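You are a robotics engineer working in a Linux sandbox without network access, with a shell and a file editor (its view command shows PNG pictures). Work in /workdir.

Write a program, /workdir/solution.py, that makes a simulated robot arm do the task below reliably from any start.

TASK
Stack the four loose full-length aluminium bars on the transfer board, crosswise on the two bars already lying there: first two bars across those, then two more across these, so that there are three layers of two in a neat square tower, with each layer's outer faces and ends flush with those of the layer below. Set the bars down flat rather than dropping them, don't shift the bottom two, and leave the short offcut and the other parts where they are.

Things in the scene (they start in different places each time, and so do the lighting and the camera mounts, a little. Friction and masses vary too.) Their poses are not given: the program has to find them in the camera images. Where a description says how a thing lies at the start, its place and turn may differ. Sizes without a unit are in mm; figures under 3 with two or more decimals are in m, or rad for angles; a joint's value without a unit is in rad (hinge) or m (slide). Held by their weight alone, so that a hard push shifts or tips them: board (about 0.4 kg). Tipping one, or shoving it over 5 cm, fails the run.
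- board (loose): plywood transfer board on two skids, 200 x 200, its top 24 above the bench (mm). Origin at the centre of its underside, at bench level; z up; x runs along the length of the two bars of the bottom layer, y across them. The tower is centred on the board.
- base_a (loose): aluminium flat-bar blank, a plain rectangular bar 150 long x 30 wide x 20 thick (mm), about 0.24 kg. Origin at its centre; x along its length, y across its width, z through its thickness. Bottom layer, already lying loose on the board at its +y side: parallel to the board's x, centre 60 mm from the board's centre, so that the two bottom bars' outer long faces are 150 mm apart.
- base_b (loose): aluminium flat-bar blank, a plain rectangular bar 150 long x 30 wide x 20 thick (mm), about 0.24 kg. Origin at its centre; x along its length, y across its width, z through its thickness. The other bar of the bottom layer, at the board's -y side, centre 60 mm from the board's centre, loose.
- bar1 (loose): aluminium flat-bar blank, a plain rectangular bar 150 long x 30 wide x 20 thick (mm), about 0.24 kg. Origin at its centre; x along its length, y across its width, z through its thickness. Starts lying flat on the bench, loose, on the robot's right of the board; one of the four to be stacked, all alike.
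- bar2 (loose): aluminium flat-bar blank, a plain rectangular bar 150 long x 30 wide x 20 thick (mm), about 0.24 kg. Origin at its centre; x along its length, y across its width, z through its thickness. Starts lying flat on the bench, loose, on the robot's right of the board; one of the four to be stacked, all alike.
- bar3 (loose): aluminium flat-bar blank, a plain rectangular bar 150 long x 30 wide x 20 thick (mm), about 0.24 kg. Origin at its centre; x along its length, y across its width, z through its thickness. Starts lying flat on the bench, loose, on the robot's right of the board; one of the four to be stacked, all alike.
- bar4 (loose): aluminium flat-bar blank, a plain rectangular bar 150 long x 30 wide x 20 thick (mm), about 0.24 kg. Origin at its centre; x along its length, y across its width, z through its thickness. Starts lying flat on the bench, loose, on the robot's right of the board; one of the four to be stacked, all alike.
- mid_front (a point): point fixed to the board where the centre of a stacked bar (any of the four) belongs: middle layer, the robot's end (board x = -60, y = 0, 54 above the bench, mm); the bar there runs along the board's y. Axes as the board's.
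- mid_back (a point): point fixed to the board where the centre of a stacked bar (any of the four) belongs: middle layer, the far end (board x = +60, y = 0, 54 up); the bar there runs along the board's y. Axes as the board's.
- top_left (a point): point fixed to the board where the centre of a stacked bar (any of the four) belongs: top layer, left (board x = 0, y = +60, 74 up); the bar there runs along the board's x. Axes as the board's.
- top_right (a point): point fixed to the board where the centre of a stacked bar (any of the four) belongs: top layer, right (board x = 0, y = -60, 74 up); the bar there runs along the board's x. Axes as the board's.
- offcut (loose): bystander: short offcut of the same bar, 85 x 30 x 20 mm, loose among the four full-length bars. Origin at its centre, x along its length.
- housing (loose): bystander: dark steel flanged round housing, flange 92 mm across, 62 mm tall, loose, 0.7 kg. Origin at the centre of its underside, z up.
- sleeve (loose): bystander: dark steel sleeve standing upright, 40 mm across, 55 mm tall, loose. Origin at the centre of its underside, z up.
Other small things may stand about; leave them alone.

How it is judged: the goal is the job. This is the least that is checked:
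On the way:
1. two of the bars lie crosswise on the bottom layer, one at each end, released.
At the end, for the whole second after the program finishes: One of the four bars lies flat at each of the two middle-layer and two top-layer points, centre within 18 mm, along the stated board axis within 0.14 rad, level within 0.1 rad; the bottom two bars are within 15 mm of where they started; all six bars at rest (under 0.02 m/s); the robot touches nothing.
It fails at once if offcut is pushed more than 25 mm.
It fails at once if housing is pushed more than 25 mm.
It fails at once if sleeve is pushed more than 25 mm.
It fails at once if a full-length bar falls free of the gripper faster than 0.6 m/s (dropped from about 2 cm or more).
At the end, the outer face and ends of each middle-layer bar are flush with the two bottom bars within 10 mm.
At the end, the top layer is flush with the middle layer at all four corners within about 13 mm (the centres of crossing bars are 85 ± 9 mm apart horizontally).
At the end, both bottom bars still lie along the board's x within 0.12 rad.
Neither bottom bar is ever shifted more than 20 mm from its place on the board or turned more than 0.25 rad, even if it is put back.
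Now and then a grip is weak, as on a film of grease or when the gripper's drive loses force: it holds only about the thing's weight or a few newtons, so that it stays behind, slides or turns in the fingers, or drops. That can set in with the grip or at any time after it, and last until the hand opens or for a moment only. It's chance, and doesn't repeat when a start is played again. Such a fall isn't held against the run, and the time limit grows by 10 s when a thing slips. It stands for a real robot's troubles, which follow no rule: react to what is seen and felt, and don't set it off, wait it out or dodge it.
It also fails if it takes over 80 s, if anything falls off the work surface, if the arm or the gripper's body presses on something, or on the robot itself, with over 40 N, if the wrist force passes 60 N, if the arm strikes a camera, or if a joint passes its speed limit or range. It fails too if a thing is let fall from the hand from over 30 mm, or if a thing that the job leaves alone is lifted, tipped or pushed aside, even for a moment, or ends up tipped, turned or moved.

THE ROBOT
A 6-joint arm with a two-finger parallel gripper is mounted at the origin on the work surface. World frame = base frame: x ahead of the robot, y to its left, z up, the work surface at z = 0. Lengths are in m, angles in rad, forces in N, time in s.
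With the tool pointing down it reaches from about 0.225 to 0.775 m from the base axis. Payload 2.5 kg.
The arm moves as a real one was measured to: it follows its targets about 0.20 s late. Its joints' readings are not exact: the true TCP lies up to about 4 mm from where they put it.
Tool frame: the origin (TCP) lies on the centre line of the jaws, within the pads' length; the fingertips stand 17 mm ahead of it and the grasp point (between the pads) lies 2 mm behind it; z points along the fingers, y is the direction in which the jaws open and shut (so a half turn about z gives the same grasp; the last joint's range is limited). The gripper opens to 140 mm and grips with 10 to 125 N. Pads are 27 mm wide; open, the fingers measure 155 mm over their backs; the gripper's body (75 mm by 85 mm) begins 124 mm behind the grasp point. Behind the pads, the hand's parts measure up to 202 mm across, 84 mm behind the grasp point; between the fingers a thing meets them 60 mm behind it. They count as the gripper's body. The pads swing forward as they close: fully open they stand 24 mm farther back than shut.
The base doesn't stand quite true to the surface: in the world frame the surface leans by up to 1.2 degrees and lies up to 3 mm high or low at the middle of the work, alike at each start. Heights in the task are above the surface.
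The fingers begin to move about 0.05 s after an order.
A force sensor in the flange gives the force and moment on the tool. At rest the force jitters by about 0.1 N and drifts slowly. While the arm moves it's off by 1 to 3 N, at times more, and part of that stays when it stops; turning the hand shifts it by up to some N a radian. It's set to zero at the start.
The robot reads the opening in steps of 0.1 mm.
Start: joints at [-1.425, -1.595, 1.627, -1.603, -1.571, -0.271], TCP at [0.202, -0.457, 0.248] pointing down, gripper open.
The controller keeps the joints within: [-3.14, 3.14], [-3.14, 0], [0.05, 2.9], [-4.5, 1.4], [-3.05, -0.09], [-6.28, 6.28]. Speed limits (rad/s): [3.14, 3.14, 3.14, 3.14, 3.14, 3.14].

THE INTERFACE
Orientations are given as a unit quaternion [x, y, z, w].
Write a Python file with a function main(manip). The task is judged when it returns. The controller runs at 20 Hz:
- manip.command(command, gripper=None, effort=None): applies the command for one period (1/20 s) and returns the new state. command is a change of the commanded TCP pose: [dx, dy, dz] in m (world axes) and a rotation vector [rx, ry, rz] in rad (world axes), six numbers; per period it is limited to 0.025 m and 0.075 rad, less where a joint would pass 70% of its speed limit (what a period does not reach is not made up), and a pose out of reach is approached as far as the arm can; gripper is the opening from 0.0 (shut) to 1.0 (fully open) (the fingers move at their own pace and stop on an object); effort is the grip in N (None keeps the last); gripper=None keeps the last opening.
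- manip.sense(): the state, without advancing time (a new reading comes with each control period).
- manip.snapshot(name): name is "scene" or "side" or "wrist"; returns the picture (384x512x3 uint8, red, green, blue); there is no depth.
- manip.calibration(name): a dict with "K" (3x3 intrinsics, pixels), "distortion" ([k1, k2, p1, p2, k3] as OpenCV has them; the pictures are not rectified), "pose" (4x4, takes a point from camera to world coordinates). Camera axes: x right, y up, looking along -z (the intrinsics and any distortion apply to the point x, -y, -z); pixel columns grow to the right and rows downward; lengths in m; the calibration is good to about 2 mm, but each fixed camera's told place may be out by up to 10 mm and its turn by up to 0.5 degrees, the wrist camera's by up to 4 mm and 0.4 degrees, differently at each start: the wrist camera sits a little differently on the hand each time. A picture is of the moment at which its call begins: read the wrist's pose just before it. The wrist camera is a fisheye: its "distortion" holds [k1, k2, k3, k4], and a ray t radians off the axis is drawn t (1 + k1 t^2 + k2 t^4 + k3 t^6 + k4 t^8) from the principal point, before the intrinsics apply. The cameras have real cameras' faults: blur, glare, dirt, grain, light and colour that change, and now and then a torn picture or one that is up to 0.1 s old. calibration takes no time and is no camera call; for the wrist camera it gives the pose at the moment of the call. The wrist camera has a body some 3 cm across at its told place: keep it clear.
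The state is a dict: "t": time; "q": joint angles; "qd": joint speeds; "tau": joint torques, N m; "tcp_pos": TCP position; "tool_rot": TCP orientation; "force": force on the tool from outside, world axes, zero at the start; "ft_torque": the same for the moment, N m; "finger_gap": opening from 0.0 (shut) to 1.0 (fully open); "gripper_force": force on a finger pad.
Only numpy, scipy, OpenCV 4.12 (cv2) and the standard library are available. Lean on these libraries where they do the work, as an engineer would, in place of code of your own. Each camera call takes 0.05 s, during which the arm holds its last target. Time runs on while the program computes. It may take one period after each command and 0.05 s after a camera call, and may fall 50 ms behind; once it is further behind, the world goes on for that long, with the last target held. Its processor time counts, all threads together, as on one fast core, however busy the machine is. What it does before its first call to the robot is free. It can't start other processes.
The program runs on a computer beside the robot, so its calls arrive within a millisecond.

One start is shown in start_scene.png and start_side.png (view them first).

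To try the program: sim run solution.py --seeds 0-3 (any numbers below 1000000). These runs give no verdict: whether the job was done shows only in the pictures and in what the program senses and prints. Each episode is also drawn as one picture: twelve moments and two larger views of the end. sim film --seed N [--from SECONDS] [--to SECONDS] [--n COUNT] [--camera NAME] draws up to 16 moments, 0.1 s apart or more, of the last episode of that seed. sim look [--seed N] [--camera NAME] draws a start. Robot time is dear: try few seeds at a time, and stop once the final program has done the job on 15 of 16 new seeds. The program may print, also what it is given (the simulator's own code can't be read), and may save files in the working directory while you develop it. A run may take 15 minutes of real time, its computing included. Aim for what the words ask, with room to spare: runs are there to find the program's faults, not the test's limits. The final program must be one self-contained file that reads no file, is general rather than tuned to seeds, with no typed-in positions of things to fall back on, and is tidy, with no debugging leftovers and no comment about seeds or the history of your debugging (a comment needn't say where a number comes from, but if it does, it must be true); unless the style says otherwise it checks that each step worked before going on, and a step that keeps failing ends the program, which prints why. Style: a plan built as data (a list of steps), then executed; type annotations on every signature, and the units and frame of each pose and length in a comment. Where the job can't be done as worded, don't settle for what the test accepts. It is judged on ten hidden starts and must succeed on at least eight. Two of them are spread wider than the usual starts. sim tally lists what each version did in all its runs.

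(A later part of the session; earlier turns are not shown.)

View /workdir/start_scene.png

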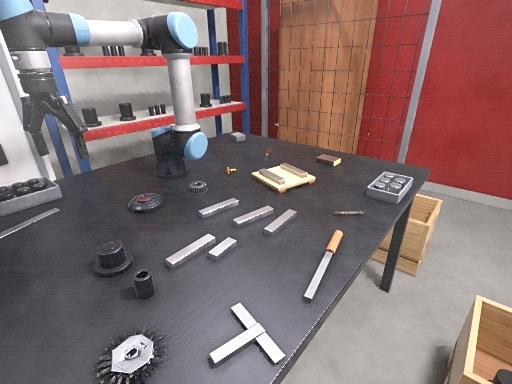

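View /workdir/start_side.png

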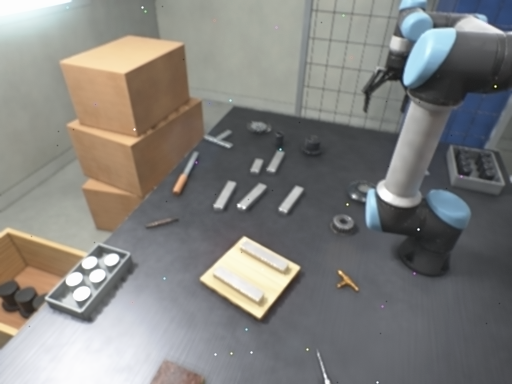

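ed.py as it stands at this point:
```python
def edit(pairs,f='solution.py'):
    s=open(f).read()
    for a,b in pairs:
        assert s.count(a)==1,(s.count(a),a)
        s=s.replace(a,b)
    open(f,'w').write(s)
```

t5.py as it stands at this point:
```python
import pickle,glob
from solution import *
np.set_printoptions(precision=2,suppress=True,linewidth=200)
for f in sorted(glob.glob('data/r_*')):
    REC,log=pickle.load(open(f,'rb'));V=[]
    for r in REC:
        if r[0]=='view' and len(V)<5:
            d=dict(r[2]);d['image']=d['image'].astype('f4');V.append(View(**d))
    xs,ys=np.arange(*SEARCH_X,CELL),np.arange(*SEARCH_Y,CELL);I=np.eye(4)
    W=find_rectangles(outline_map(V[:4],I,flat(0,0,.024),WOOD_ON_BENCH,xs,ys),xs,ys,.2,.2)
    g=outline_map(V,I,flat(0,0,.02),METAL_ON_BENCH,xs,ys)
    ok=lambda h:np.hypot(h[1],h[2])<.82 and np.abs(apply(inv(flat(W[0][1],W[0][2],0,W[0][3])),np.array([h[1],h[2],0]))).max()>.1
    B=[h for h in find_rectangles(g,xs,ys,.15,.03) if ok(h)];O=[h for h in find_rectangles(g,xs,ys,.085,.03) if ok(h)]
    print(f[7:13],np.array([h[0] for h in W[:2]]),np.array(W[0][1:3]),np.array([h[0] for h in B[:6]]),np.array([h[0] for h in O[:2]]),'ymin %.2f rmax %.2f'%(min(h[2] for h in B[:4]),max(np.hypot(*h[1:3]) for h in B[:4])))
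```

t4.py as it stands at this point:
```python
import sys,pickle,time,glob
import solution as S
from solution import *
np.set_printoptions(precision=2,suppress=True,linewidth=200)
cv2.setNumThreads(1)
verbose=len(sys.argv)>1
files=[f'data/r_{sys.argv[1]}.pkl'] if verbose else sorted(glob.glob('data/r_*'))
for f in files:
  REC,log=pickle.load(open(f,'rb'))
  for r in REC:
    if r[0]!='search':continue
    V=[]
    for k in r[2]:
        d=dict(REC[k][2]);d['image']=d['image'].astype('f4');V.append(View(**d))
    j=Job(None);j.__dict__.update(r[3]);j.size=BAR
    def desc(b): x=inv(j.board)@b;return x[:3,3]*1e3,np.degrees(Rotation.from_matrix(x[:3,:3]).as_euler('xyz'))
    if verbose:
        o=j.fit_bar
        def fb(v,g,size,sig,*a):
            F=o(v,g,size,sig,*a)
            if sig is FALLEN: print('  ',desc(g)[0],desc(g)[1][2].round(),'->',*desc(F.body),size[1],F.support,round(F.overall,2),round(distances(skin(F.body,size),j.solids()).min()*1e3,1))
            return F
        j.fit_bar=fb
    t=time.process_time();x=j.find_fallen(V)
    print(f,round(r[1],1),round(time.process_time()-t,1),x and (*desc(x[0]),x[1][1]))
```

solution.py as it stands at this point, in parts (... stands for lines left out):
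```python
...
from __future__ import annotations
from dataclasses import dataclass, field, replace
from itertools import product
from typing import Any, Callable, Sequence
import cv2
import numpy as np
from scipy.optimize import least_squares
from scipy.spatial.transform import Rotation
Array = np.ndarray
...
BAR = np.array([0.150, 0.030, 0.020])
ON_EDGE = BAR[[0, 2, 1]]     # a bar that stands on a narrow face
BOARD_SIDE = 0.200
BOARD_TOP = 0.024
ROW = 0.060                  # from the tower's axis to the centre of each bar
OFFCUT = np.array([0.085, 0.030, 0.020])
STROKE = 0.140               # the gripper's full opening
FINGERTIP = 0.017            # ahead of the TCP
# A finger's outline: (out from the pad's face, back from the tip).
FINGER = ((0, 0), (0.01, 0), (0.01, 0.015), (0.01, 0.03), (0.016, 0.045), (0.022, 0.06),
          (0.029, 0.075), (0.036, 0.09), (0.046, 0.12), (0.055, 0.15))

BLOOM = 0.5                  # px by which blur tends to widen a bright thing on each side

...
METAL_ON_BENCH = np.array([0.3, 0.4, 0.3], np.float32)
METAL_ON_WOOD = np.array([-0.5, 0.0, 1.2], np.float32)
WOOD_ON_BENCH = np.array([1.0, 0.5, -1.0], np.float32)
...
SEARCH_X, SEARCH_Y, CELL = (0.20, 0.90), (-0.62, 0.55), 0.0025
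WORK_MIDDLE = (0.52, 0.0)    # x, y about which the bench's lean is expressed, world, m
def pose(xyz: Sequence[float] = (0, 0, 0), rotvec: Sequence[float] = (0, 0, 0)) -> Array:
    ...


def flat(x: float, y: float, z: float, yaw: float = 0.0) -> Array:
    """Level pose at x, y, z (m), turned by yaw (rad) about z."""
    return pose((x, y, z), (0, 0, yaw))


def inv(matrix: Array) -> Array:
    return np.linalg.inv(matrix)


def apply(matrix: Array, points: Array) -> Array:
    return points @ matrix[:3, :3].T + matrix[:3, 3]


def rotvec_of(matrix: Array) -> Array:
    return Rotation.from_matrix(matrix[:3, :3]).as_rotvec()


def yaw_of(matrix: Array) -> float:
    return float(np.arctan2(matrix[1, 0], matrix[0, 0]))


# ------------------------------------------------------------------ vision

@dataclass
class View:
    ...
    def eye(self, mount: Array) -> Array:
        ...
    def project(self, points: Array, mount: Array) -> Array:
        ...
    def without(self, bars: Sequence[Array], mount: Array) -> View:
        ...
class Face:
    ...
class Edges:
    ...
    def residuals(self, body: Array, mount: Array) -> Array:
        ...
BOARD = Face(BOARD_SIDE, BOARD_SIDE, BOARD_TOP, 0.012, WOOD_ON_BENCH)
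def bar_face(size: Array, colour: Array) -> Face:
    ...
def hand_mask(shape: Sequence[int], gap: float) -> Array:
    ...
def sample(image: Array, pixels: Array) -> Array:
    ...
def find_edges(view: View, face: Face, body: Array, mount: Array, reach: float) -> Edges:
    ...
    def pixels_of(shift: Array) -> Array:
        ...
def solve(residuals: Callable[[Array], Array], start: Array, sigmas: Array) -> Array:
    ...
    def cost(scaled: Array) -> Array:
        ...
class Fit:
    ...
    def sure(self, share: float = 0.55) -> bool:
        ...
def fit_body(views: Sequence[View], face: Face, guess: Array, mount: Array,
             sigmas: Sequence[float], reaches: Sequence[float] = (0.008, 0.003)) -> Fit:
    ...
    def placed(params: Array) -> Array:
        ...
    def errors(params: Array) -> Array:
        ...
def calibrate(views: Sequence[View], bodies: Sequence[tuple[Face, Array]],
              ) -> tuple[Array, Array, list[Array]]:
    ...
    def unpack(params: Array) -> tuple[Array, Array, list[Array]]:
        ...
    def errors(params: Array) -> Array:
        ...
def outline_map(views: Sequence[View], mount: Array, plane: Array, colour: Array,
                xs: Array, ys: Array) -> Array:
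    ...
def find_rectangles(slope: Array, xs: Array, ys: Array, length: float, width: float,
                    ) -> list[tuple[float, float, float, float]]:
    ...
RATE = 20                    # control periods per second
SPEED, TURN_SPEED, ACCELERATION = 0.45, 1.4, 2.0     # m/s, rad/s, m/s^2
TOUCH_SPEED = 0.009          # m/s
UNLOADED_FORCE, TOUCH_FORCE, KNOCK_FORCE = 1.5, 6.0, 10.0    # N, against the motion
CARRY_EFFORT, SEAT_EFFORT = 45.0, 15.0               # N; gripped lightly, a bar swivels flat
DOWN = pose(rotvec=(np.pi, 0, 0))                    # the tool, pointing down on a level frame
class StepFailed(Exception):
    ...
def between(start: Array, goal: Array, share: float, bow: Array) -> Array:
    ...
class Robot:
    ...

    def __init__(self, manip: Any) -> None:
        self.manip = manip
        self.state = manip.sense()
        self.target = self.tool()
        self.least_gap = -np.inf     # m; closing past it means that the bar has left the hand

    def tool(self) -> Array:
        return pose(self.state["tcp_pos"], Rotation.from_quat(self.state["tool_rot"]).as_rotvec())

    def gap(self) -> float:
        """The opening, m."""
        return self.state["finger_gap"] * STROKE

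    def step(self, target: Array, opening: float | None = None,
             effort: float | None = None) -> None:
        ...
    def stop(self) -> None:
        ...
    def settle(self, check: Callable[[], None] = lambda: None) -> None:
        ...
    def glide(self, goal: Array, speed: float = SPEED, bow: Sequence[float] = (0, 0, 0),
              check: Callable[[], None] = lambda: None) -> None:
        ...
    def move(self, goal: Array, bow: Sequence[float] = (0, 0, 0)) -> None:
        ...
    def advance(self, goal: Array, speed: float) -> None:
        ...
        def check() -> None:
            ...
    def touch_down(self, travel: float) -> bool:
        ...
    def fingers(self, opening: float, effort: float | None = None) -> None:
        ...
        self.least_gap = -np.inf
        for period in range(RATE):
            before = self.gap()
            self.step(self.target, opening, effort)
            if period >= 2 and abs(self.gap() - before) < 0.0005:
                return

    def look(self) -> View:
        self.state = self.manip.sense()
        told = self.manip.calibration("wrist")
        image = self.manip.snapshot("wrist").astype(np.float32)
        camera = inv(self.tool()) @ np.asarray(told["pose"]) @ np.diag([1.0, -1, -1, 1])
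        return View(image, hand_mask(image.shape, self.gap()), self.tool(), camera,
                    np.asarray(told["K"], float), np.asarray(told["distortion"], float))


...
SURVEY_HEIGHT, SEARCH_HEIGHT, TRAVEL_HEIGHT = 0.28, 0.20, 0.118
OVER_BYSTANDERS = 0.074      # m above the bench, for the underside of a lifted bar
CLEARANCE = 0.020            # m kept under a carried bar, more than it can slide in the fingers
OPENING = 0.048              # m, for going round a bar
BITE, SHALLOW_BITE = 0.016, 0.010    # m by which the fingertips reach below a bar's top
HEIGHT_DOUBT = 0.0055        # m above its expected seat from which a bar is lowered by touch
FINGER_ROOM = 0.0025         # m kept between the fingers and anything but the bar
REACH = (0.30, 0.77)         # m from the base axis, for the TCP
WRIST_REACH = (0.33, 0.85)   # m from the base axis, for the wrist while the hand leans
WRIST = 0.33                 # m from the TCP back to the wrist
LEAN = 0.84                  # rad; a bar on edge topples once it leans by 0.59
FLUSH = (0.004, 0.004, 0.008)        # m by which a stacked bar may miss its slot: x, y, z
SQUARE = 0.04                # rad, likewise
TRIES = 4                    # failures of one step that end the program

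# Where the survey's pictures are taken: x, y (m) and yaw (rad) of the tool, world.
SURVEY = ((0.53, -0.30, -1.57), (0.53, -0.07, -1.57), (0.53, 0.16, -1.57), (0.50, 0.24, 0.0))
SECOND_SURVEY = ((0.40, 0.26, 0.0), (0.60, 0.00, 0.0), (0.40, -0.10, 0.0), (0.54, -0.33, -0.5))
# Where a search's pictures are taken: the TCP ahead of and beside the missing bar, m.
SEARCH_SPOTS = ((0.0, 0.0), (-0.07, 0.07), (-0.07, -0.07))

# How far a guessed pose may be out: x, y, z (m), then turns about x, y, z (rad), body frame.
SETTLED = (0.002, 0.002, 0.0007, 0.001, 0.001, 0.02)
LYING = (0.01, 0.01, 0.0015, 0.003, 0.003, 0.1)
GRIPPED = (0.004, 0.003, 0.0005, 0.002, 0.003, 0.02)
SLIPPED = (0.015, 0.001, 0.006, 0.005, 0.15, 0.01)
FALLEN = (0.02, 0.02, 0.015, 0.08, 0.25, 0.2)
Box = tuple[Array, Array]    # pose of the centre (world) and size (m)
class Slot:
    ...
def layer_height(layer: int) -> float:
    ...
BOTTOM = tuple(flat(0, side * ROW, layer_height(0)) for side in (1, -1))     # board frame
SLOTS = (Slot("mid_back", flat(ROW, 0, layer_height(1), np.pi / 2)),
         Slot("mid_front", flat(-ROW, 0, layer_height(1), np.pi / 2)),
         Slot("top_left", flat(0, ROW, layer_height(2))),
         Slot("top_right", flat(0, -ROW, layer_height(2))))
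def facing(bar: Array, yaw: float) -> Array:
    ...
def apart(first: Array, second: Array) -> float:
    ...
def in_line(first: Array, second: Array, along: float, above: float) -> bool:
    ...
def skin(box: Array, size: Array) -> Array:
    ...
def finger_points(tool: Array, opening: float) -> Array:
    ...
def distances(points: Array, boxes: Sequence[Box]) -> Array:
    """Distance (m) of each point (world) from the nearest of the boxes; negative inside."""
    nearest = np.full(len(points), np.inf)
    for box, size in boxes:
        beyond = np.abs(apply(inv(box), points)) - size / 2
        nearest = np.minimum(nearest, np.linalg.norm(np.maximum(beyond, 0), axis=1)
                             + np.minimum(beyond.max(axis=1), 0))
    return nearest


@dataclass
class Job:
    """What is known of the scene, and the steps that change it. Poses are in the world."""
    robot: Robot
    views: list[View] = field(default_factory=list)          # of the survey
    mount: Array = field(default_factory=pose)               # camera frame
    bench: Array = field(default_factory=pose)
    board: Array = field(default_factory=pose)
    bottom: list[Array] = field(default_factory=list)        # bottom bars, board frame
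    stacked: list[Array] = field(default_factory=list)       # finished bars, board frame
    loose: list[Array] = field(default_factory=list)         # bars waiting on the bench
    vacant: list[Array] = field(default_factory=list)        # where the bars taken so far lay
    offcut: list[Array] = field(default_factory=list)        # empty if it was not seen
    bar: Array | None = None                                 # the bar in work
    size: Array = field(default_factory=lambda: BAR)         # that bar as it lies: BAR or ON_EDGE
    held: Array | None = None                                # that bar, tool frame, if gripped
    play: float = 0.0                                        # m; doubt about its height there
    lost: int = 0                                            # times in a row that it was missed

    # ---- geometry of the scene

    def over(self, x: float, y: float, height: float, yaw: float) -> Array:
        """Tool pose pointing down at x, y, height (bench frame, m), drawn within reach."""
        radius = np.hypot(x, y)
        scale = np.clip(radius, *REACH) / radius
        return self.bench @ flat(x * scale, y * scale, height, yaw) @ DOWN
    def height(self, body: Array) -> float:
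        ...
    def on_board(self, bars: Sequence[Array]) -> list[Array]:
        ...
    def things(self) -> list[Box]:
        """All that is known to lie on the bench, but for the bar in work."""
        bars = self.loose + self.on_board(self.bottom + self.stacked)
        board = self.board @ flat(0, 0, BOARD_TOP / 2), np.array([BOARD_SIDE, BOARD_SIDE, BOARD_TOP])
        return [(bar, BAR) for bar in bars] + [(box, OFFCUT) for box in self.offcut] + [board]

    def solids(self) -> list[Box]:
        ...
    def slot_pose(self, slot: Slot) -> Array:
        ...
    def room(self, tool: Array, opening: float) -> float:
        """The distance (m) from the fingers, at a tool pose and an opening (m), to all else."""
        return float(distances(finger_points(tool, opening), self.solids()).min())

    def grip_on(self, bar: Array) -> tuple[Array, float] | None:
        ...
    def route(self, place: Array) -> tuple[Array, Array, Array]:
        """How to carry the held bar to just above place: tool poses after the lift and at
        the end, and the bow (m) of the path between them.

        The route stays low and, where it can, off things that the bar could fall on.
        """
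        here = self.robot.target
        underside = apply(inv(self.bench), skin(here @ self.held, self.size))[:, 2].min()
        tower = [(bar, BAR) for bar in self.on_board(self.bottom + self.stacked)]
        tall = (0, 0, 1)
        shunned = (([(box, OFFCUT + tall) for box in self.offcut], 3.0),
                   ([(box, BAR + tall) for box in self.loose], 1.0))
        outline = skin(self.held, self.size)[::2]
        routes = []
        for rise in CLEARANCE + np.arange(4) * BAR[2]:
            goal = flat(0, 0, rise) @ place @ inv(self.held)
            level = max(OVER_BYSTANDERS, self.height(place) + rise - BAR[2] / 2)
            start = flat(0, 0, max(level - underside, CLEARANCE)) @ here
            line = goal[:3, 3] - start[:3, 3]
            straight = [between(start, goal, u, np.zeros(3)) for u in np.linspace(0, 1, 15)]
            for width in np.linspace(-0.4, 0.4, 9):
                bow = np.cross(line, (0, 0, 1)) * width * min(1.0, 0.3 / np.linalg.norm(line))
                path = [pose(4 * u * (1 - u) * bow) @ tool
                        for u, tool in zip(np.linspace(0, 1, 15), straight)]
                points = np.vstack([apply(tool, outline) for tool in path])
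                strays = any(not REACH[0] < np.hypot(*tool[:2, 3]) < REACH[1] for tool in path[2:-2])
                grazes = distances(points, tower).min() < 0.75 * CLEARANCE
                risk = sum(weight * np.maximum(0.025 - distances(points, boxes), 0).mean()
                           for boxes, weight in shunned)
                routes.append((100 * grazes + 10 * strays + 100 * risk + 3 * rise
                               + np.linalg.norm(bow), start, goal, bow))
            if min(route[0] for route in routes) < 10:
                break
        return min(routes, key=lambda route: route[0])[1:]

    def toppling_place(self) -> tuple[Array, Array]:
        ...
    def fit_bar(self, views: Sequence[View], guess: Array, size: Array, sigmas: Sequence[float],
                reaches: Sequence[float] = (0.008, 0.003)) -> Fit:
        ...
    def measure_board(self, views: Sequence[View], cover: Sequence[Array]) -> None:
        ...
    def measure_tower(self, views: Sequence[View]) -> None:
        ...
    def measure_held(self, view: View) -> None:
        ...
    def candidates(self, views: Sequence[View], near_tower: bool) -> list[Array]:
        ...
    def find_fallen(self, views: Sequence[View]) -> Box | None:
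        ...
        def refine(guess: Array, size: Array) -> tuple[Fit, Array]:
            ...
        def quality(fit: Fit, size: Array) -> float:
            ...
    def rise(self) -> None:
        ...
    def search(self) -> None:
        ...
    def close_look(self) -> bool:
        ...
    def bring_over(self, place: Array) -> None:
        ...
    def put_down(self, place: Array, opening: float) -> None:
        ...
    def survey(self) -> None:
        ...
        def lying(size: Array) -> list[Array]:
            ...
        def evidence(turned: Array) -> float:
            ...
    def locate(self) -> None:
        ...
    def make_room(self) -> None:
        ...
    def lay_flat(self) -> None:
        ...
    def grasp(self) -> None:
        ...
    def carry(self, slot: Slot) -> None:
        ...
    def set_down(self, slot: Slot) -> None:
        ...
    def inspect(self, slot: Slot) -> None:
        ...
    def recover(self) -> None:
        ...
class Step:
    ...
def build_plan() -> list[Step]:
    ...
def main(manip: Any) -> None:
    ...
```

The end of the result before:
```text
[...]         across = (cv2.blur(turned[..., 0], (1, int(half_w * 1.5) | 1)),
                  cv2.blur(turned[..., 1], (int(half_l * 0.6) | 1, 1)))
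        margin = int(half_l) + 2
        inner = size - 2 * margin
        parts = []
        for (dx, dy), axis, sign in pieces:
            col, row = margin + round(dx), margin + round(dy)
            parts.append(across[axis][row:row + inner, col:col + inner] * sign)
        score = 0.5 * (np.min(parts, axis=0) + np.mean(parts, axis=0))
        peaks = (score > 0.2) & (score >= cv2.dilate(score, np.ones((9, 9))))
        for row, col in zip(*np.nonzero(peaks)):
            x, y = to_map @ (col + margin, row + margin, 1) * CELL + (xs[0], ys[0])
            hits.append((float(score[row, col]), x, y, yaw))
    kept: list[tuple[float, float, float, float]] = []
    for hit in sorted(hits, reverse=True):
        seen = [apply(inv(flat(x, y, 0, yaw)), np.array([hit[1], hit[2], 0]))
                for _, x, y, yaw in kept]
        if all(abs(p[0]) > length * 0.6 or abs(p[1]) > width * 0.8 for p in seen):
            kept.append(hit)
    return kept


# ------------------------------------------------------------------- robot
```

```bash
cd /workdir; sed -i "s/d=dict(r\[2\]);/d=dict(r[2]);d.pop('_id',0);/" t5.py; python3 t5.py; sed -n '/def toppling_place/,$p' solution.py
```

```text
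109662 [0.66] [0.46 0.26] [0.87 0.85 0.83 0.82 0.26 0.21] [0.89 0.45] ymin -0.35 rmax 0.68
109762 [0.42] [0.4  0.32] [0.88 0.88 0.85 0.83] [0.88 0.42] ymin -0.33 rmax 0.68
110374 [0.4] [0.48 0.11] [0.79 0.78 0.76 0.73 0.23 0.22] [0.79 0.37] ymin -0.33 rmax 0.69
110414 [0.73 0.21] [0.5  0.24] [0.87 0.77 0.69 0.58 0.26] [0.61 0.46] ymin -0.30 rmax 0.67
110629 [0.6] [0.53 0.34] [0.87 0.85 0.85 0.84 0.25] [0.86 0.42] ymin -0.26 rmax 0.70
110672 [0.81] [0.59 0.2 ] [0.88 0.85 0.83 0.82 0.24] [0.86 0.41] ymin -0.29 rmax 0.69
110796 [0.73] [0.47 0.31] [0.85 0.84 0.84 0.81 0.24] [0.87 0.43] ymin -0.36 rmax 0.71
110863 [0.76] [0.59 0.29] [0.85 0.83 0.71 0.7 ] [0.87 0.42] ymin -0.25 rmax 0.61
110946 [0.31] [0.4  0.35] [0.87 0.84 0.82 0.66 0.21 0.21] [0.87 0.41] ymin -0.18 rmax 0.69
111187 [0.81] [0.61 0.25] [0.84 0.84 0.8  0.79 0.23 0.21] [0.82 0.44] ymin -0.20 rmax 0.65
111622 [0.72] [0.58 0.29] [0.87 0.86 0.82 0.81 0.22] [0.8  0.45] ymin -0.32 rmax 0.68
111856 [0.75] [0.51 0.09] [0.89 0.87 0.84 0.79 0.21 0.2 ] [0.84 0.44] ymin -0.37 rmax 0.62
111934 [0.81] [0.53 0.31] [0.89 0.87 0.87 0.77 0.24] [0.85 0.41] ymin -0.38 rmax 0.65
112120 [0.52 0.21] [0.48 0.32] [0.89 0.86 0.85 0.82 0.28] [0.88 0.49] ymin -0.39 rmax 0.70
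112164 [0.71] [0.52 0.33] [0.84 0.82 0.79 0.76 0.26] [0.86 0.4 ] ymin -0.17 rmax 0.70
112217 [0.83] [0.48 0.24] [0.89 0.89 0.88 0.87 0.21] [0.89 0.44] ymin -0.22 rmax 0.63
112590 [0.76] [0.6  0.18] [0.88 0.82 0.81 0.77 0.24] [0.83 0.43] ymin -0.34 rmax 0.68
112899 [0.76] [0.51 0.27] [0.85 0.83 0.79 0.71 0.3  0.23] [0.75 0.42] ymin -0.31 rmax 0.64
113147 [0.86] [0.57 0.17] [0.88 0.86 0.85 0.85 0.22 0.2 ] [0.82 0.42] ymin -0.38 rmax 0.71
113905 [0.8] [0.42 0.25] [0.88 0.87 0.87 0.86 0.23 0.23] [0.85 0.46] ymin -0.37 rmax 0.66
    def toppling_place(self) -> tuple[Array, Array]:
        """Where to stand the held bar, leaning off its edge, and where it will then lie flat."""
        for turn, across, along, origin, side in product(
                (0, 0.5, -0.5, 1.0, -1.0), (0, 0.025, -0.025), (0, 0.03, -0.03),
                self.vacant, (-1, 1)):
            spot = facing(origin @ flat(along, across, 0, turn), yaw_of(self.robot.target))
            hinge = spot @ flat(0, -side * BAR[1] / 2, -BAR[2] / 2)
            place = (hinge @ pose(rotvec=(-side * LEAN, 0, 0))
                     @ flat(0, -side * ON_EDGE[1] / 2, ON_EDGE[2] / 2))
            tool = place @ inv(self.held)
            wrist = np.hypot(*apply(tool, np.array([0, 0, -WRIST]))[:2])
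            if (WRIST_REACH[0] < wrist < WRIST_REACH[1]
                    and distances(skin(spot, BAR + (0, 0.03, 0)), self.things()).min() > 0.01
                    and distances(finger_points(tool, BAR[1]), self.things()).min() > 0.01):
                return place, spot
        raise StepFailed("there is no room to lay the bar flat")

    # ---- measuring

    def fit_bar(self, views: Sequence[View], guess: Array, size: Array, sigmas: Sequence[float],
                reaches: Sequence[float] = (0.008, 0.003)) -> Fit:
        """fit_body for a bar of a size (m), in the colours that suit where it is."""
        colour = METAL_ON_WOOD if apart(guess, self.board) < 0.14 else METAL_ON_BENCH
        return fit_body(views, bar_face(size, colour), guess, self.mount, sigmas, reaches)

    def measure_board(self, views: Sequence[View], cover: Sequence[Array]) -> None:
        """Update the board's place on the bench, if enough of its rim shows past the bars."""
        cover = [*cover, *self.on_board(self.stacked)]
        fit = fit_body([view.without(cover, self.mount) for view in views], BOARD, self.board,
                       self.mount, SETTLED, (0.006, 0.003))
        if fit.sure(0.45):
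            moved = inv(self.board) @ fit.body
            self.board = self.board @ flat(*moved[:2, 3], 0, yaw_of(moved))

    def measure_tower(self, views: Sequence[View]) -> None:
        """Update the places of the bars on the board, where they show, from the top down."""
        bars = self.on_board(self.bottom + self.stacked)
        for index in reversed(range(len(bars))):
            higher = bars[index // 2 * 2 + 2:]
            fit = self.fit_bar([view.without(higher, self.mount) for view in views], bars[index],
                               BAR, LYING, (0.010, 0.004))
            # One end alone is too easily mistaken for the board's rim to prove a real shift.
            if fit.sure() and (fit.support[:2].min() > 0.5 or apart(fit.body, bars[index]) < 0.004):
                moved = inv(bars[index]) @ fit.body
                bars[index] = bars[index] @ flat(*moved[:2, 3], 0, yaw_of(moved))
        bars = [inv(self.board) @ bar for bar in bars]
        self.bottom, self.stacked = bars[:2], bars[2:]

    def measure_held(self, view: View) -> None:
        """Update the bar's pose in the hand, allowing for its having slid or turned."""
        guess = view.tool @ self.held
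        fit = self.fit_bar([view], guess, self.size, GRIPPED, (0.005, 0.003))
        if not fit.sure() or fit.support[:2].min() < 0.5:
            slipped = self.fit_bar([view], guess, self.size, SLIPPED, (0.014, 0.007, 0.003))
            if slipped.sure() and slipped.support.sum() > fit.support.sum() + 0.4:
                fit, self.play = slipped, 0.004
        if fit.sure(0.4):
            self.held = inv(view.tool) @ fit.body
        else:
            self.play = 0.007

    def candidates(self, views: Sequence[View], near_tower: bool) -> list[Array]:
        """Level poses of bar-like faces round self.bar that are not known things, best first."""
        layers = [(BOARD_TOP, METAL_ON_BENCH)]
        if near_tower:
            highest = max(self.height(bar) for bar in self.on_board(self.bottom + self.stacked))
            layers += [(0.04, METAL_ON_BENCH)]
            layers += [(top, METAL_ON_WOOD) for top in np.arange(0.04, highest + 0.04, 0.016)]
        span = 0.20 + 0.04 * self.lost
        xs, ys = (np.arange(centre - span, centre + span, CELL) for centre in self.bar[:2, 3])
        hits = []
        for top, colour in layers:
            slope = outline_map(views, self.mount, self.bench @ flat(0, 0, top), colour, xs, ys)
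            hits += [(score, self.bench @ flat(x, y, top, yaw))
                     for score, x, y, yaw in find_rectangles(slope, xs, ys, BAR[0], 0.026)]
        known = self.loose + self.on_board(self.bottom + self.stacked)
        faces: list[Array] = []
        for _, face in sorted(hits, key=lambda hit: -hit[0]):
            buried = distances(face[None, :3, 3], self.things())[0] < 0.004
            if not (buried or any(in_line(face, bar, 0.07, 0.045) for bar in known)
                    or any(in_line(face, other, 0.012, 0.02) for other in faces)):
                faces.append(face)
        return faces

    def find_fallen(self, views: Sequence[View]) -> Box | None:
        """The best-seen bar near self.bar that rests on something and is not one already known."""
        near_tower = apart(self.bar, self.board) < 0.28
        if near_tower:
            self.measure_board(views, ())
            self.measure_tower(views)

        def refine(guess: Array, size: Array) -> tuple[Fit, Array]:
            return self.fit_bar(views, guess, size, FALLEN, (0.014, 0.007, 0.003)), size

        def quality(fit: Fit, size: Array) -> float:
            rests = abs(distances(skin(fit.body, size), self.solids()).min()) < 0.005
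            whole = fit.weakest > 0.2 or fit.support[2:].min() > 0.5
            if not (rests and whole and fit.sure()):
                return 0.0
            return (fit.overall + fit.support.mean() + fit.weakest) / 3

        fits = [refine(face @ flat(0, 0, -size[2] / 2), size)
                for face in self.candidates(views, near_tower)[:6] for size in (BAR, ON_EDGE)]
        if not any(quality(*fit) > 0.7 for fit in fits):
            # An end may have snapped to another bar's edge: try again farther along the line.
            lines = sorted(fits, key=lambda fit: -fit[0].support[2:].min())[:3]
            fits += [refine(fit.body @ flat(along, 0, 0), size)
                     for fit, size in lines for along in (-0.04, -0.025, 0.025, 0.04)]
        fits = [fit for fit in fits if quality(*fit) > 0]
        if not fits:
            return None
        fit, size = max(fits, key=lambda fit: quality(*fit))
        return fit.body, size

    # ---- moving

    def rise(self) -> None:
        """Bring the tool straight up to travelling height, if it is below that."""
        lack = TRAVEL_HEIGHT - self.height(self.robot.target)
        if lack > 0.001:
            self.robot.glide(flat(0, 0, lack) @ self.robot.target)

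    def search(self) -> None:
        """Find the bar, which is no longer where it was thought to be, and how it lies."""
        yaw = yaw_of(self.robot.target)
        around = flat(*self.bar[:2, 3], 0, yaw)
        views = []
        height = SEARCH_HEIGHT if self.lost <= 1 else SURVEY_HEIGHT
        for ahead, aside in SEARCH_SPOTS:
            x, y, _ = apply(around, np.array([ahead, aside, 0]) * (1 + 0.2 * self.lost))
            self.robot.move(self.over(x, y, height, yaw))
            views.append(self.robot.look())
        found = self.find_fallen(views)
        if found is None:
            self.lost += 1
            raise StepFailed("the bar is not to be seen")
        self.bar, self.size = found

    def close_look(self) -> bool:
        """Hover over the bar and measure it; tell whether it was there."""
        self.bar = facing(self.bar, yaw_of(self.robot.target) / 2 - np.pi / 4)
        standoff = max(0.07, TRAVEL_HEIGHT - self.height(self.bar)) / self.bar[2, 2]
        self.robot.move(self.bar @ flat(0, 0, standoff) @ DOWN)
        for _ in range(2):
            fit = self.fit_bar([self.robot.look()], self.bar, self.size, LYING, (0.010, 0.003))
            if fit.sure():
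                self.bar = fit.body
                return True
        return False

    def bring_over(self, place: Array) -> None:
        """Lift the held bar and carry it to just above place."""
        start, goal, bow = self.route(place)
        self.robot.glide(start)
        self.robot.move(goal, bow)

    def put_down(self, place: Array, opening: float) -> None:
        """Lower the held bar until it rests at place, and open the fingers (m)."""
        self.bar = place
        self.robot.step(self.robot.target, effort=SEAT_EFFORT)
        doubt = HEIGHT_DOUBT + self.play
        self.robot.advance(flat(0, 0, doubt) @ place @ inv(self.held), 0.06)
        if not self.robot.touch_down(2 * doubt):
            raise StepFailed("the bar found no support")
        self.bar, self.held = self.robot.tool() @ self.held, None
        self.robot.fingers(opening)

    # ---- steps

    def survey(self) -> None:
        """Find the board and the loose bars; calibrate the camera and the bench."""
        for x, y, yaw in SECOND_SURVEY if self.views else SURVEY:
            self.robot.move(self.over(x, y, SURVEY_HEIGHT, yaw))
            self.views.append(self.robot.look())
        xs, ys = np.arange(*SEARCH_X, CELL), np.arange(*SEARCH_Y, CELL)
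        slope = outline_map(self.views, self.mount, flat(0, 0, BOARD_TOP), BOARD.colour, xs, ys)
        boards = find_rectangles(slope, xs, ys, BOARD_SIDE, BOARD_SIDE)
        if not boards:
            raise StepFailed("the board is not to be seen")
        _, x, y, yaw = boards[0]
        board = flat(x, y, 0, (yaw + np.pi / 4) % (np.pi / 2) - np.pi / 4)
        x, y, _ = apply(board, np.array([-0.05, 0, 0]))
        self.robot.move(self.over(x, y, SEARCH_HEIGHT, yaw_of(board)))
        self.views.append(self.robot.look())

        slope = outline_map(self.views, self.mount, flat(0, 0, BAR[2]), METAL_ON_BENCH, xs, ys)

        def lying(size: Array) -> list[Array]:
            return [flat(x, y, size[2] / 2, yaw)
                    for score, x, y, yaw in find_rectangles(slope, xs, ys, *size[:2])
                    if score > 0.45 and np.hypot(x, y) < REACH[1] + 0.05
                    and np.abs(apply(inv(board), np.array([x, y, 0]))).max() > BOARD_SIDE / 2]
        bars, offcut = lying(BAR)[:len(SLOTS)], lying(OFFCUT)[:1]
        if len(bars) < len(SLOTS):
            raise StepFailed(f"only {len(bars)} loose bars are to be seen")
        faces = [BOARD] + [bar_face(BAR, METAL_ON_BENCH)] * len(bars)
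        mount, bench, bodies = calibrate(self.views, list(zip(faces, [board, *bars])))
        if not all(fit_body(self.views, face, body, mount, SETTLED, (0.003,)).sure(0.4)
                   for face, body in zip(faces, bodies)):
            raise StepFailed("what was found does not fit the pictures")
        self.mount, self.bench, self.board, self.loose = mount, bench, bodies[0], bodies[1:]
        self.offcut = [bench @ body for body in offcut]

        # The board is square: only the bottom bars show which way its x runs.
        def evidence(turned: Array) -> float:
            return sum(self.fit_bar(self.views[-3:], turned @ bar, BAR, SETTLED).overall
                       for bar in BOTTOM)
        self.board = max((self.board, facing(self.board @ flat(0, 0, 0, np.pi / 2), 0.0)),
                         key=evidence)
        self.bottom = list(BOTTOM)
        self.measure_tower(self.views[-3:])

    def locate(self) -> None:
        """Take the waiting bar nearest the board, unless one is in work, and measure it."""
        if self.bar is None:
            self.loose.sort(key=lambda bar: apart(bar, self.board))
            self.bar = self.loose.pop(0)
            self.vacant.append(self.bar)
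        if self.lost or not self.close_look():
            self.search()
            if not self.close_look():
                self.lost += 1
                raise StepFailed("the bar does not look as it should from close up")
        self.lost = 0

    def make_room(self) -> None:
        """If the bar lies too close to something to be gripped, push it clear lengthwise."""
        if self.grip_on(self.bar) is not None:
            return
        for travel in sorted(np.arange(-0.12, 0.121, 0.01), key=abs):
            sign = np.sign(travel)
            # Shut fingers behind the bar's end, before and after the push; bar frame.
            height = FINGERTIP + 0.005 - self.size[2] / 2
            before = flat(-sign * (BAR[0] / 2 + 0.022), 0, height) @ DOWN
            after = flat(travel + sign * 0.008, 0, 0) @ before
            slid = self.bar @ flat(travel, 0, 0)
            if (distances(skin(slid, self.size), self.solids()).min() > -0.003
                    and min(self.room(self.bar @ tool, 0.0) for tool in (before, after)) > 0.002
                    and self.grip_on(slid @ flat(-sign * 0.008, 0, 0)) is not None):
                break
        else:
            raise StepFailed("the bar is hemmed in")
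        self.robot.step(self.robot.target, 0.0)
        self.robot.move(self.bar @ flat(0, 0, TRAVEL_HEIGHT - self.height(self.bar)) @ before)
        self.robot.glide(self.bar @ flat(0, 0, 0.03) @ before)
        self.robot.advance(self.bar @ before, 0.06)
        self.robot.advance(self.bar @ after, 0.06)
        self.robot.glide(self.bar @ flat(-sign * 0.006, 0, 0) @ after)
        self.rise()
        self.robot.step(self.robot.target, OPENING)
        self.bar = slid
        self.locate()

    def lay_flat(self) -> None:
        """If the bar has fallen on to its edge, tip it back on to its face."""
        if self.size is BAR:
            return
        self.grasp()
        place, spot = self.toppling_place()
        upright = self.bench @ flat(*(inv(self.bench) @ place)[:3, 3], yaw_of(place))
        self.bring_over(upright @ flat(0, 0, 2 * CLEARANCE))
        self.robot.move(flat(0, 0, CLEARANCE) @ place @ inv(self.held))
        self.play = 0.0
        self.put_down(place, ON_EDGE[1] + 0.008)
        self.robot.glide(self.robot.target @ flat(0, 0, -0.03), 0.08)
        self.rise()
        self.bar, self.size = spot, BAR
        self.robot.step(self.robot.target, OPENING)
        self.locate()
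        if self.size is not BAR:
            raise StepFailed("the bar is still on its edge")

    def grasp(self) -> None:
        """Grip the bar, and make sure of it by the opening and by sight."""
        choice = self.grip_on(self.bar)
        if choice is None:
            raise StepFailed("there is no room for the fingers beside the bar")
        grip, opening = choice
        self.robot.step(self.robot.target, opening)
        self.robot.glide(self.bar @ flat(0, 0, 0.03) @ grip)
        self.robot.advance(self.bar @ grip, 0.08)
        self.robot.fingers(0.0, CARRY_EFFORT)
        if abs(self.robot.gap() - self.size[1]) > 0.006:
            self.lost += 1
            raise StepFailed(f"the fingers closed to {self.robot.gap() * 1000:.0f} mm")
        self.robot.least_gap = self.robot.gap() - 0.007
        self.held, self.play = inv(grip), 0.0
        self.measure_held(self.robot.look())

    def carry(self, slot: Slot) -> None:
        """Bring the bar over its slot, turning it the way that keeps the wrist from winding up."""
        self.bring_over(facing(self.slot_pose(slot), yaw_of(self.robot.target) / 2 - np.pi / 8))

    def set_down(self, slot: Slot) -> None:
        """Line the bar up with the tower, both seen in one picture, and put it there."""
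        view = self.robot.look()
        self.measure_held(view)
        bar = view.tool @ self.held
        self.measure_board([view], [bar])
        self.bar = place = facing(self.slot_pose(slot), yaw_of(bar))
        above = max(self.height(bar) - self.height(place), 2 * HEIGHT_DOUBT + self.play)
        self.robot.glide(flat(0, 0, above) @ place @ inv(self.held))
        self.put_down(place, OPENING)

    def inspect(self, slot: Slot) -> None:
        """Withdraw the hand and make sure that the bar lies in its slot."""
        self.robot.move(self.bar @ flat(0, 0, 0.08) @ DOWN)
        view = self.robot.look()
        self.measure_board([view], [self.bar])
        fit = self.fit_bar([view], self.bar, BAR, LYING)
        # Glare can hide one bar against another; then the place where it was felt to rest counts.
        if fit.sure():
            self.bar = fit.body
        miss = facing(inv(self.slot_pose(slot)) @ self.bar, 0.0)
        report = (f"{miss[0, 3] * 1000:+.1f} mm along, {miss[1, 3] * 1000:+.1f} mm across, "
                  f"{miss[2, 3] * 1000:+.1f} mm up, {yaw_of(miss):+.3f} rad")
        if np.any(np.abs(miss[:3, 3]) > FLUSH) or np.linalg.norm(rotvec_of(miss)) > SQUARE:
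            raise StepFailed(f"the bar is out of place: {report}")
        print(f"{slot.name} {'seen' if fit.sure() else 'felt'} in place: {report}")
        self.stacked.append(inv(self.board) @ self.slot_pose(slot)
                            @ flat(*miss[:2, 3], 0, yaw_of(miss)))
        self.bar = None

    def recover(self) -> None:
        """After a failure, end with the hand empty, open and at travelling height."""
        if self.held is not None and self.robot.least_gap > 0:
            try:
                self.robot.step(self.robot.target, effort=CARRY_EFFORT)
                place = facing(self.vacant[-1], yaw_of(self.robot.target))
                place = place @ flat(0, 0, (self.size[2] - BAR[2]) / 2)
                self.bring_over(place @ flat(0, 0, CLEARANCE))
                self.play = 0.010
                self.put_down(place, OPENING)
            except StepFailed as failure:
                print(f"laying the bar aside: {failure}")
        if self.held is not None:
            fallen, self.held = self.robot.tool() @ self.held, None
            if apart(fallen, self.bar) > 0.015:
                self.bar, self.lost = fallen, 1
        self.robot.fingers(OPENING)
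        self.rise()


# -------------------------------------------------------------------- plan

@dataclass(frozen=True)
class Step:
    """One line of the plan: an action that raises StepFailed unless it has worked."""
    name: str
    action: Callable[..., None]      # a method of Job
    arguments: tuple[Slot, ...]
    retry: int                       # index of the step to go back to on failure


def build_plan() -> list[Step]:
    plan = [Step("survey the bench", Job.survey, (), 0)]
    for slot in SLOTS:
        first = len(plan)
        plan += [Step(f"locate a bar for {slot.name}", Job.locate, (), first),
                 Step(f"make room round the bar for {slot.name}", Job.make_room, (), first),
                 Step(f"lay the bar for {slot.name} flat", Job.lay_flat, (), first),
                 Step(f"grasp the bar for {slot.name}", Job.grasp, (), first),
                 Step(f"carry the bar to {slot.name}", Job.carry, (slot,), first),
                 Step(f"set the bar down at {slot.name}", Job.set_down, (slot,), first),
                 Step(f"inspect {slot.name}", Job.inspect, (slot,), first)]
    return plan


def main(manip: Any) -> None:
    plan = build_plan()
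    failures = [0] * len(plan)
    job = Job(Robot(manip))
    index = 0
    while index < len(plan):
        step = plan[index]
        try:
            step.action(job, *step.arguments)
            index += 1
        except StepFailed as failure:
            print(f"{job.robot.state['t']:.1f} s, {step.name}: {failure}")
            job.recover()
            failures[index] += 1
            if failures[index] >= TRIES:
                print(f"Giving up: '{step.name}' failed {TRIES} times.")
                return
            index = step.retry
    print(f"The tower is finished at {job.robot.state['t']:.1f} s.")
```

```bash
cd /workdir; python3 - <<'E'
from ed import edit
edit([
("(0.50, 0.24, 0.0))","(0.47, 0.28, 0.0))"),
('''        xs, ys = np.arange(*SEARCH_X, CELL), np.arange(*SEARCH_Y, CELL)
        slope = outline_map(self.views, self.mount, flat(0, 0, BOARD_TOP), BOARD.colour, xs, ys)
        boards = find_rectangles(slope, xs, ys, BOARD_SIDE, BOARD_SIDE)
        if not boards:
            raise StepFailed("the board is not to be seen")
        _, x, y, yaw = boards[0]
        board = flat(x, y, 0, (yaw + np.pi / 4) % (np.pi / 2) - np.pi / 4)
        x, y, _ = apply(board, np.array([-0.05, 0, 0]))
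        self.robot.move(self.over(x, y, SEARCH_HEIGHT, yaw_of(board)))
        self.views.append(self.robot.look())

''','''        xs, ys = np.arange(*SEARCH_X, CELL), np.arange(*SEARCH_Y, CELL)
        board = self.find_board(xs, ys)
        x, y, _ = apply(board, np.array([-0.05, 0, 0]))
        self.robot.move(self.over(x, y, SEARCH_HEIGHT, yaw_of(board)))
        self.views.append(self.robot.look())
        board = self.find_board(*(np.arange(at - 0.25, at + 0.25, CELL) for at in board[:2, 3]))

'''),
('''    def measure_board(''','''    def find_board(self, xs: Array, ys: Array) -> Array:
        """The board's rough pose (bench frame), but for quarter turns, on a grid xs, ys (m)."""
        slope = outline_map(self.views, self.mount, flat(0, 0, BOARD_TOP), BOARD.colour, xs, ys)
        hits = find_rectangles(slope, xs, ys, BOARD_SIDE, BOARD_SIDE)
        if not hits:
            raise StepFailed("the board is not to be seen")
        _, x, y, yaw = hits[0]
        return flat(x, y, 0, (yaw + np.pi / 4) % (np.pi / 2) - np.pi / 4)

    def measure_board('''),
('''        for travel in sorted(np.arange(-0.12, 0.121, 0.01), key=abs):
            sign = np.sign(travel)
''','''        for length, sign in product(np.arange(0.02, 0.125, 0.01), (1, -1)):
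            travel = sign * length
'''),
('''        return float(distances(finger_points(tool, opening), self.solids()).min())
''','''        points = finger_points(tool, opening)
        # A bar's own height is measured better than the bench's, so the bench gets some grace.
        above_bench = apply(inv(self.bench), points)[:, 2] + 0.002
        return float(np.minimum(distances(points, self.things()), above_bench).min())
'''),
('''        self.bar, self.held = self.robot.tool() @ self.held, None
        self.robot.fingers(opening)
''','''        # In a weak grip the hand sinks on after the bar has come to rest.
        felt = self.robot.tool() @ self.held
        self.bar, self.held = flat(0, 0, max(place[2, 3] - felt[2, 3], 0)) @ felt, None
        self.robot.fingers(opening)
'''),
('''        fit = self.fit_bar([view], self.bar, BAR, LYING)
''','''        fit = self.fit_bar([view], self.bar, BAR, LYING)
        if not fit.sure():
            fit = self.fit_bar([self.robot.look()], self.bar, BAR, LYING, (0.018, 0.008, 0.003))
'''),
('''        board = self.board @ flat(0, 0, BOARD_TOP / 2), np.array([BOARD_SIDE, BOARD_SIDE, BOARD_TOP])
''','''        board = (self.board @ flat(0, 0, BOARD_TOP / 2),
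                 np.array([BOARD_SIDE, BOARD_SIDE, BOARD_TOP]))
'''),
('''                strays = any(not REACH[0] < np.hypot(*tool[:2, 3]) < REACH[1] for tool in path[2:-2])
''','''                radii = [np.hypot(*tool[:2, 3]) for tool in path[2:-2]]
                strays = min(radii) < REACH[0] or max(radii) > REACH[1]
'''),
('''        """How to carry the held bar to just above place: tool poses after the lift and at
        the end, and the bow (m) of the path between them.

        The route stays low and, where it can, off things that the bar could fall on.
''','''        """How to carry the held bar to just above place, low and off things it could fall on.

        Returns the tool's poses after the lift and at the end, and the path's bow (world, m).
'''),
("        tall = (0, 0, 1)\n","        tall = (0, 0, 1)     # m; makes a box a column, so that only its plan view counts\n"),
('''    # ---- geometry of the scene
''','''    # ---- geometry of the scene; bare lengths here and below are in m, bare angles in rad
'''),
('''def inv(matrix: Array) -> Array:
''','''def inv(matrix: Array) -> Array:
    """The pose that undoes a pose."""
'''),
('''def apply(matrix: Array, points: Array) -> Array:
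''','''def apply(matrix: Array, points: Array) -> Array:
    """Points (m) of a body's frame, in the frame that its pose is given in."""
'''),
('''def rotvec_of(matrix: Array) -> Array:
''','''def rotvec_of(matrix: Array) -> Array:
    """A pose's rotation vector, rad."""
'''),
('''def yaw_of(matrix: Array) -> float:
''','''def yaw_of(matrix: Array) -> float:
    """The heading of a pose's x axis, rad."""
'''),
('''    def tool(self) -> Array:
''','''    def tool(self) -> Array:
        """The tool's pose as last sensed, world."""
'''),
('''    def look(self) -> View:
''','''    def look(self) -> View:
        """Take a wrist picture; the arm should be still."""
'''),
("        self.target = self.tool()\n","        self.target = self.tool()    # commanded pose, world\n"),
("field(default_factory=pose)\n    board: Array = field(default_factory=pose)\n","field(default_factory=pose)               # world\n    board: Array = field(default_factory=pose)               # world\n"),
("# bars waiting on the bench","# bars still waiting, world"),
("# where the bars taken so far lay","# where taken bars lay, world"),
("# empty if it was not seen","# world; empty if it was not seen"),
("# the bar in work\n","# the bar in work, world\n"),
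('''FLUSH = (0.004, 0.004, 0.008)        # m by which a stacked bar may miss its slot: x, y, z
SQUARE = 0.04                # rad, likewise
TRIES = 4                    # failures of one step that end the program
''','''TRIES = 4                    # failures of one step that end the program

# How far a stacked bar may miss its slot: along its x, y and z (m), and in turn (rad).
FLUSH, SQUARE = (0.004, 0.004, 0.008), 0.04
'''),
("FINGERTIP = 0.017            # ahead of the TCP","FINGERTIP = 0.017            # ahead of the TCP, along the tool's z"),
("def build_plan() -> list[Step]:\n",'def build_plan() -> list[Step]:\n    """The survey, then the same seven steps for each slot, from the bottom up."""\n'),
("def main(manip: Any) -> None:\n",'def main(manip: Any) -> None:\n    """Run the plan, going back after a failure, until it ends or one step keeps failing."""\n'),
])
E
awk 'length>100{print FNR": "$0}' solution.py; python3 -c "import solution"; wc -l solution.py; sim run solution.py --seeds 100-107 | cut -c1-170
```

```text
1088 solution.py
seed 100: ran (49.04 s, 2.24 s of it while the program computed)
  peaks (forces smoothed over 0.04 s; joint_speed as a share of its limit): {'wrist_N': 9.52, 'joint_speed': 0.41}
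  printed:
    mid_back seen in place: +0.1 mm along, -0.4 mm across, +5.1 mm up, -0.003 rad
    mid_front seen in place: +0.7 mm along, -0.1 mm across, +3.6 mm up, +0.001 rad
    top_left seen in place: +0.2 mm along, +0.1 mm across, +2.0 mm up, +0.002 rad
    top_right seen in place: +0.2 mm along, +0.2 mm across, +1.5 mm up, +0.014 rad
    The tower is finished at 47.7 s.
seed 101: ran (50.64 s, 1.59 s of it while the program computed)
  peaks (forces smoothed over 0.04 s; joint_speed as a share of its limit): {'wrist_N': 13.23, 'joint_speed': 0.41}
  printed:
    mid_back seen in place: -0.2 mm along, -0.4 mm across, +2.1 mm up, +0.002 rad
    mid_front seen in place: -0.3 mm along, -0.1 mm across, +2.1 mm up, -0.003 rad
    30.9 s, carry the bar to top_left: the bar slipped out of the fingers
    top_left seen in place: +0.1 mm along, -0.1 mm across, +0.5 mm up, +0.006 rad
    top_right seen in place: +0.4 mm along, -0.5 mm across, +0.6 mm up, +0.009 rad
    The tower is finished at 49.3 s.
seed 102: ran (50.43 s, 1.72 s of it while the program computed)
  peaks (forces smoothed over 0.04 s; joint_speed as a share of its limit): {'wrist_N': 14.05, 'joint_speed': 0.52}
  printed:
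    mid_back seen in place: +0.3 mm along, -0.3 mm across, +2.4 mm up, +0.008 rad
    mid_front seen in place: +0.1 mm along, -0.1 mm across, +2.2 mm up, +0.010 rad
    top_left seen in place: -0.2 mm along, -0.2 mm across, +1.9 mm up, +0.006 rad
    top_right seen in place: +0.2 mm along, +0.4 mm across, +1.7 mm up, +0.004 rad
    The tower is finished at 49.1 s.
seed 103: ran (49.44 s, 1.24 s of it while the program computed)
  peaks (forces smoothed over 0.04 s; joint_speed as a share of its limit): {'wrist_N': 9.88, 'joint_speed': 0.43}
  printed:
    mid_back seen in place: -0.5 mm along, -0.9 mm across, -1.0 mm up, +0.001 rad
    mid_front seen in place: +0.4 mm along, -0.2 mm across, +2.8 mm up, -0.001 rad
    top_left seen in place: +0.1 mm along, -0.0 mm across, +1.9 mm up, -0.003 rad
    top_right seen in place: +0.1 mm along, -0.2 mm across, +1.3 mm up, +0.006 rad
    The tower is finished at 48.1 s.
seed 104: ran (47.87 s, 2.07 s of it while the program computed)
  peaks (forces smoothed over 0.04 s; joint_speed as a share of its limit): {'wrist_N': 10.68, 'joint_speed': 0.42}
  printed:
    mid_back seen in place: -0.4 mm along, +0.2 mm across, +2.8 mm up, +0.003 rad
    mid_front seen in place: -0.0 mm along, -0.1 mm across, +1.8 mm up, +0.003 rad
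    top_left seen in place: -0.8 mm along, +0.2 mm across, +0.2 mm up, +0.003 rad
    top_right seen in place: +0.1 mm along, +0.2 mm across, +0.1 mm up, +0.006 rad
    The tower is finished at 46.5 s.
seed 105: ran (51.94 s, 1.49 s of it while the program computed)
  peaks (forces smoothed over 0.04 s; joint_speed as a share of its limit): {'wrist_N': 9.18, 'joint_speed': 0.41}
  printed:
    mid_back seen in place: +0.3 mm along, -0.6 mm across, +2.7 mm up, +0.002 rad
    mid_front seen in place: -0.4 mm along, -0.3 mm across, +0.0 mm up, -0.001 rad
    top_left seen in place: +0.7 mm along, +0.1 mm across, +2.8 mm up, +0.002 rad
    top_right seen in place: +1.8 mm along, -1.4 mm across, +0.2 mm up, +0.019 rad
    The tower is finished at 50.6 s.
seed 106: ran (51.46 s, 2.16 s of it while the program computed)
  peaks (forces smoothed over 0.04 s; joint_speed as a share of its limit): {'wrist_N': 10.04, 'joint_speed': 0.41}
  printed:
    mid_back seen in place: +0.7 mm along, +0.1 mm across, -0.3 mm up, -0.004 rad
    22.5 s, carry the bar to mid_front: the bar slipped out of the fingers
    mid_front seen in place: +0.6 mm along, -0.1 mm across, -0.7 mm up, +0.002 rad
    top_left seen in place: +0.1 mm along, +0.5 mm across, -1.0 mm up, +0.000 rad
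    top_right seen in place: +0.5 mm along, +0.3 mm across, -0.7 mm up, +0.002 rad
    The tower is finished at 50.1 s.
seed 107: ran (48.37 s, 2.07 s of it while the program computed)
  peaks (forces smoothed over 0.04 s; joint_speed as a share of its limit): {'wrist_N': 12.36, 'joint_speed': 0.41}
  printed:
    mid_back seen in place: -0.6 mm along, -0.7 mm across, -1.2 mm up, +0.001 rad
    mid_front seen in place: -0.3 mm along, -0.6 mm across, -1.4 mm up, +0.002 rad
    top_left seen in place: +0.2 mm along, -0.1 mm across, +1.1 mm up, +0.002 rad
    top_right seen in place: +0.5 mm along, +0.1 mm across, +0.0 mm up, -0.002 rad
    The tower is finished at 47.0 s.
seed 100 drawn, picture: /workdir/pics/film_45_100.png
seed 101 drawn, picture: /workdir/pics/film_45_101.png
seed 102 drawn, picture: /workdir/pics/film_45_102.png
seed 103 drawn, picture: /workdir/pics/film_45_103.png
seed 104 drawn, picture: /workdir/pics/film_45_104.png
seed 105 drawn, picture: /workdir/pics/film_45_105.png
seed 106 drawn, picture: /workdir/pics/film_45_106.png
seed 107 drawn, picture: /workdir/pics/film_45_107.png
8 run
```

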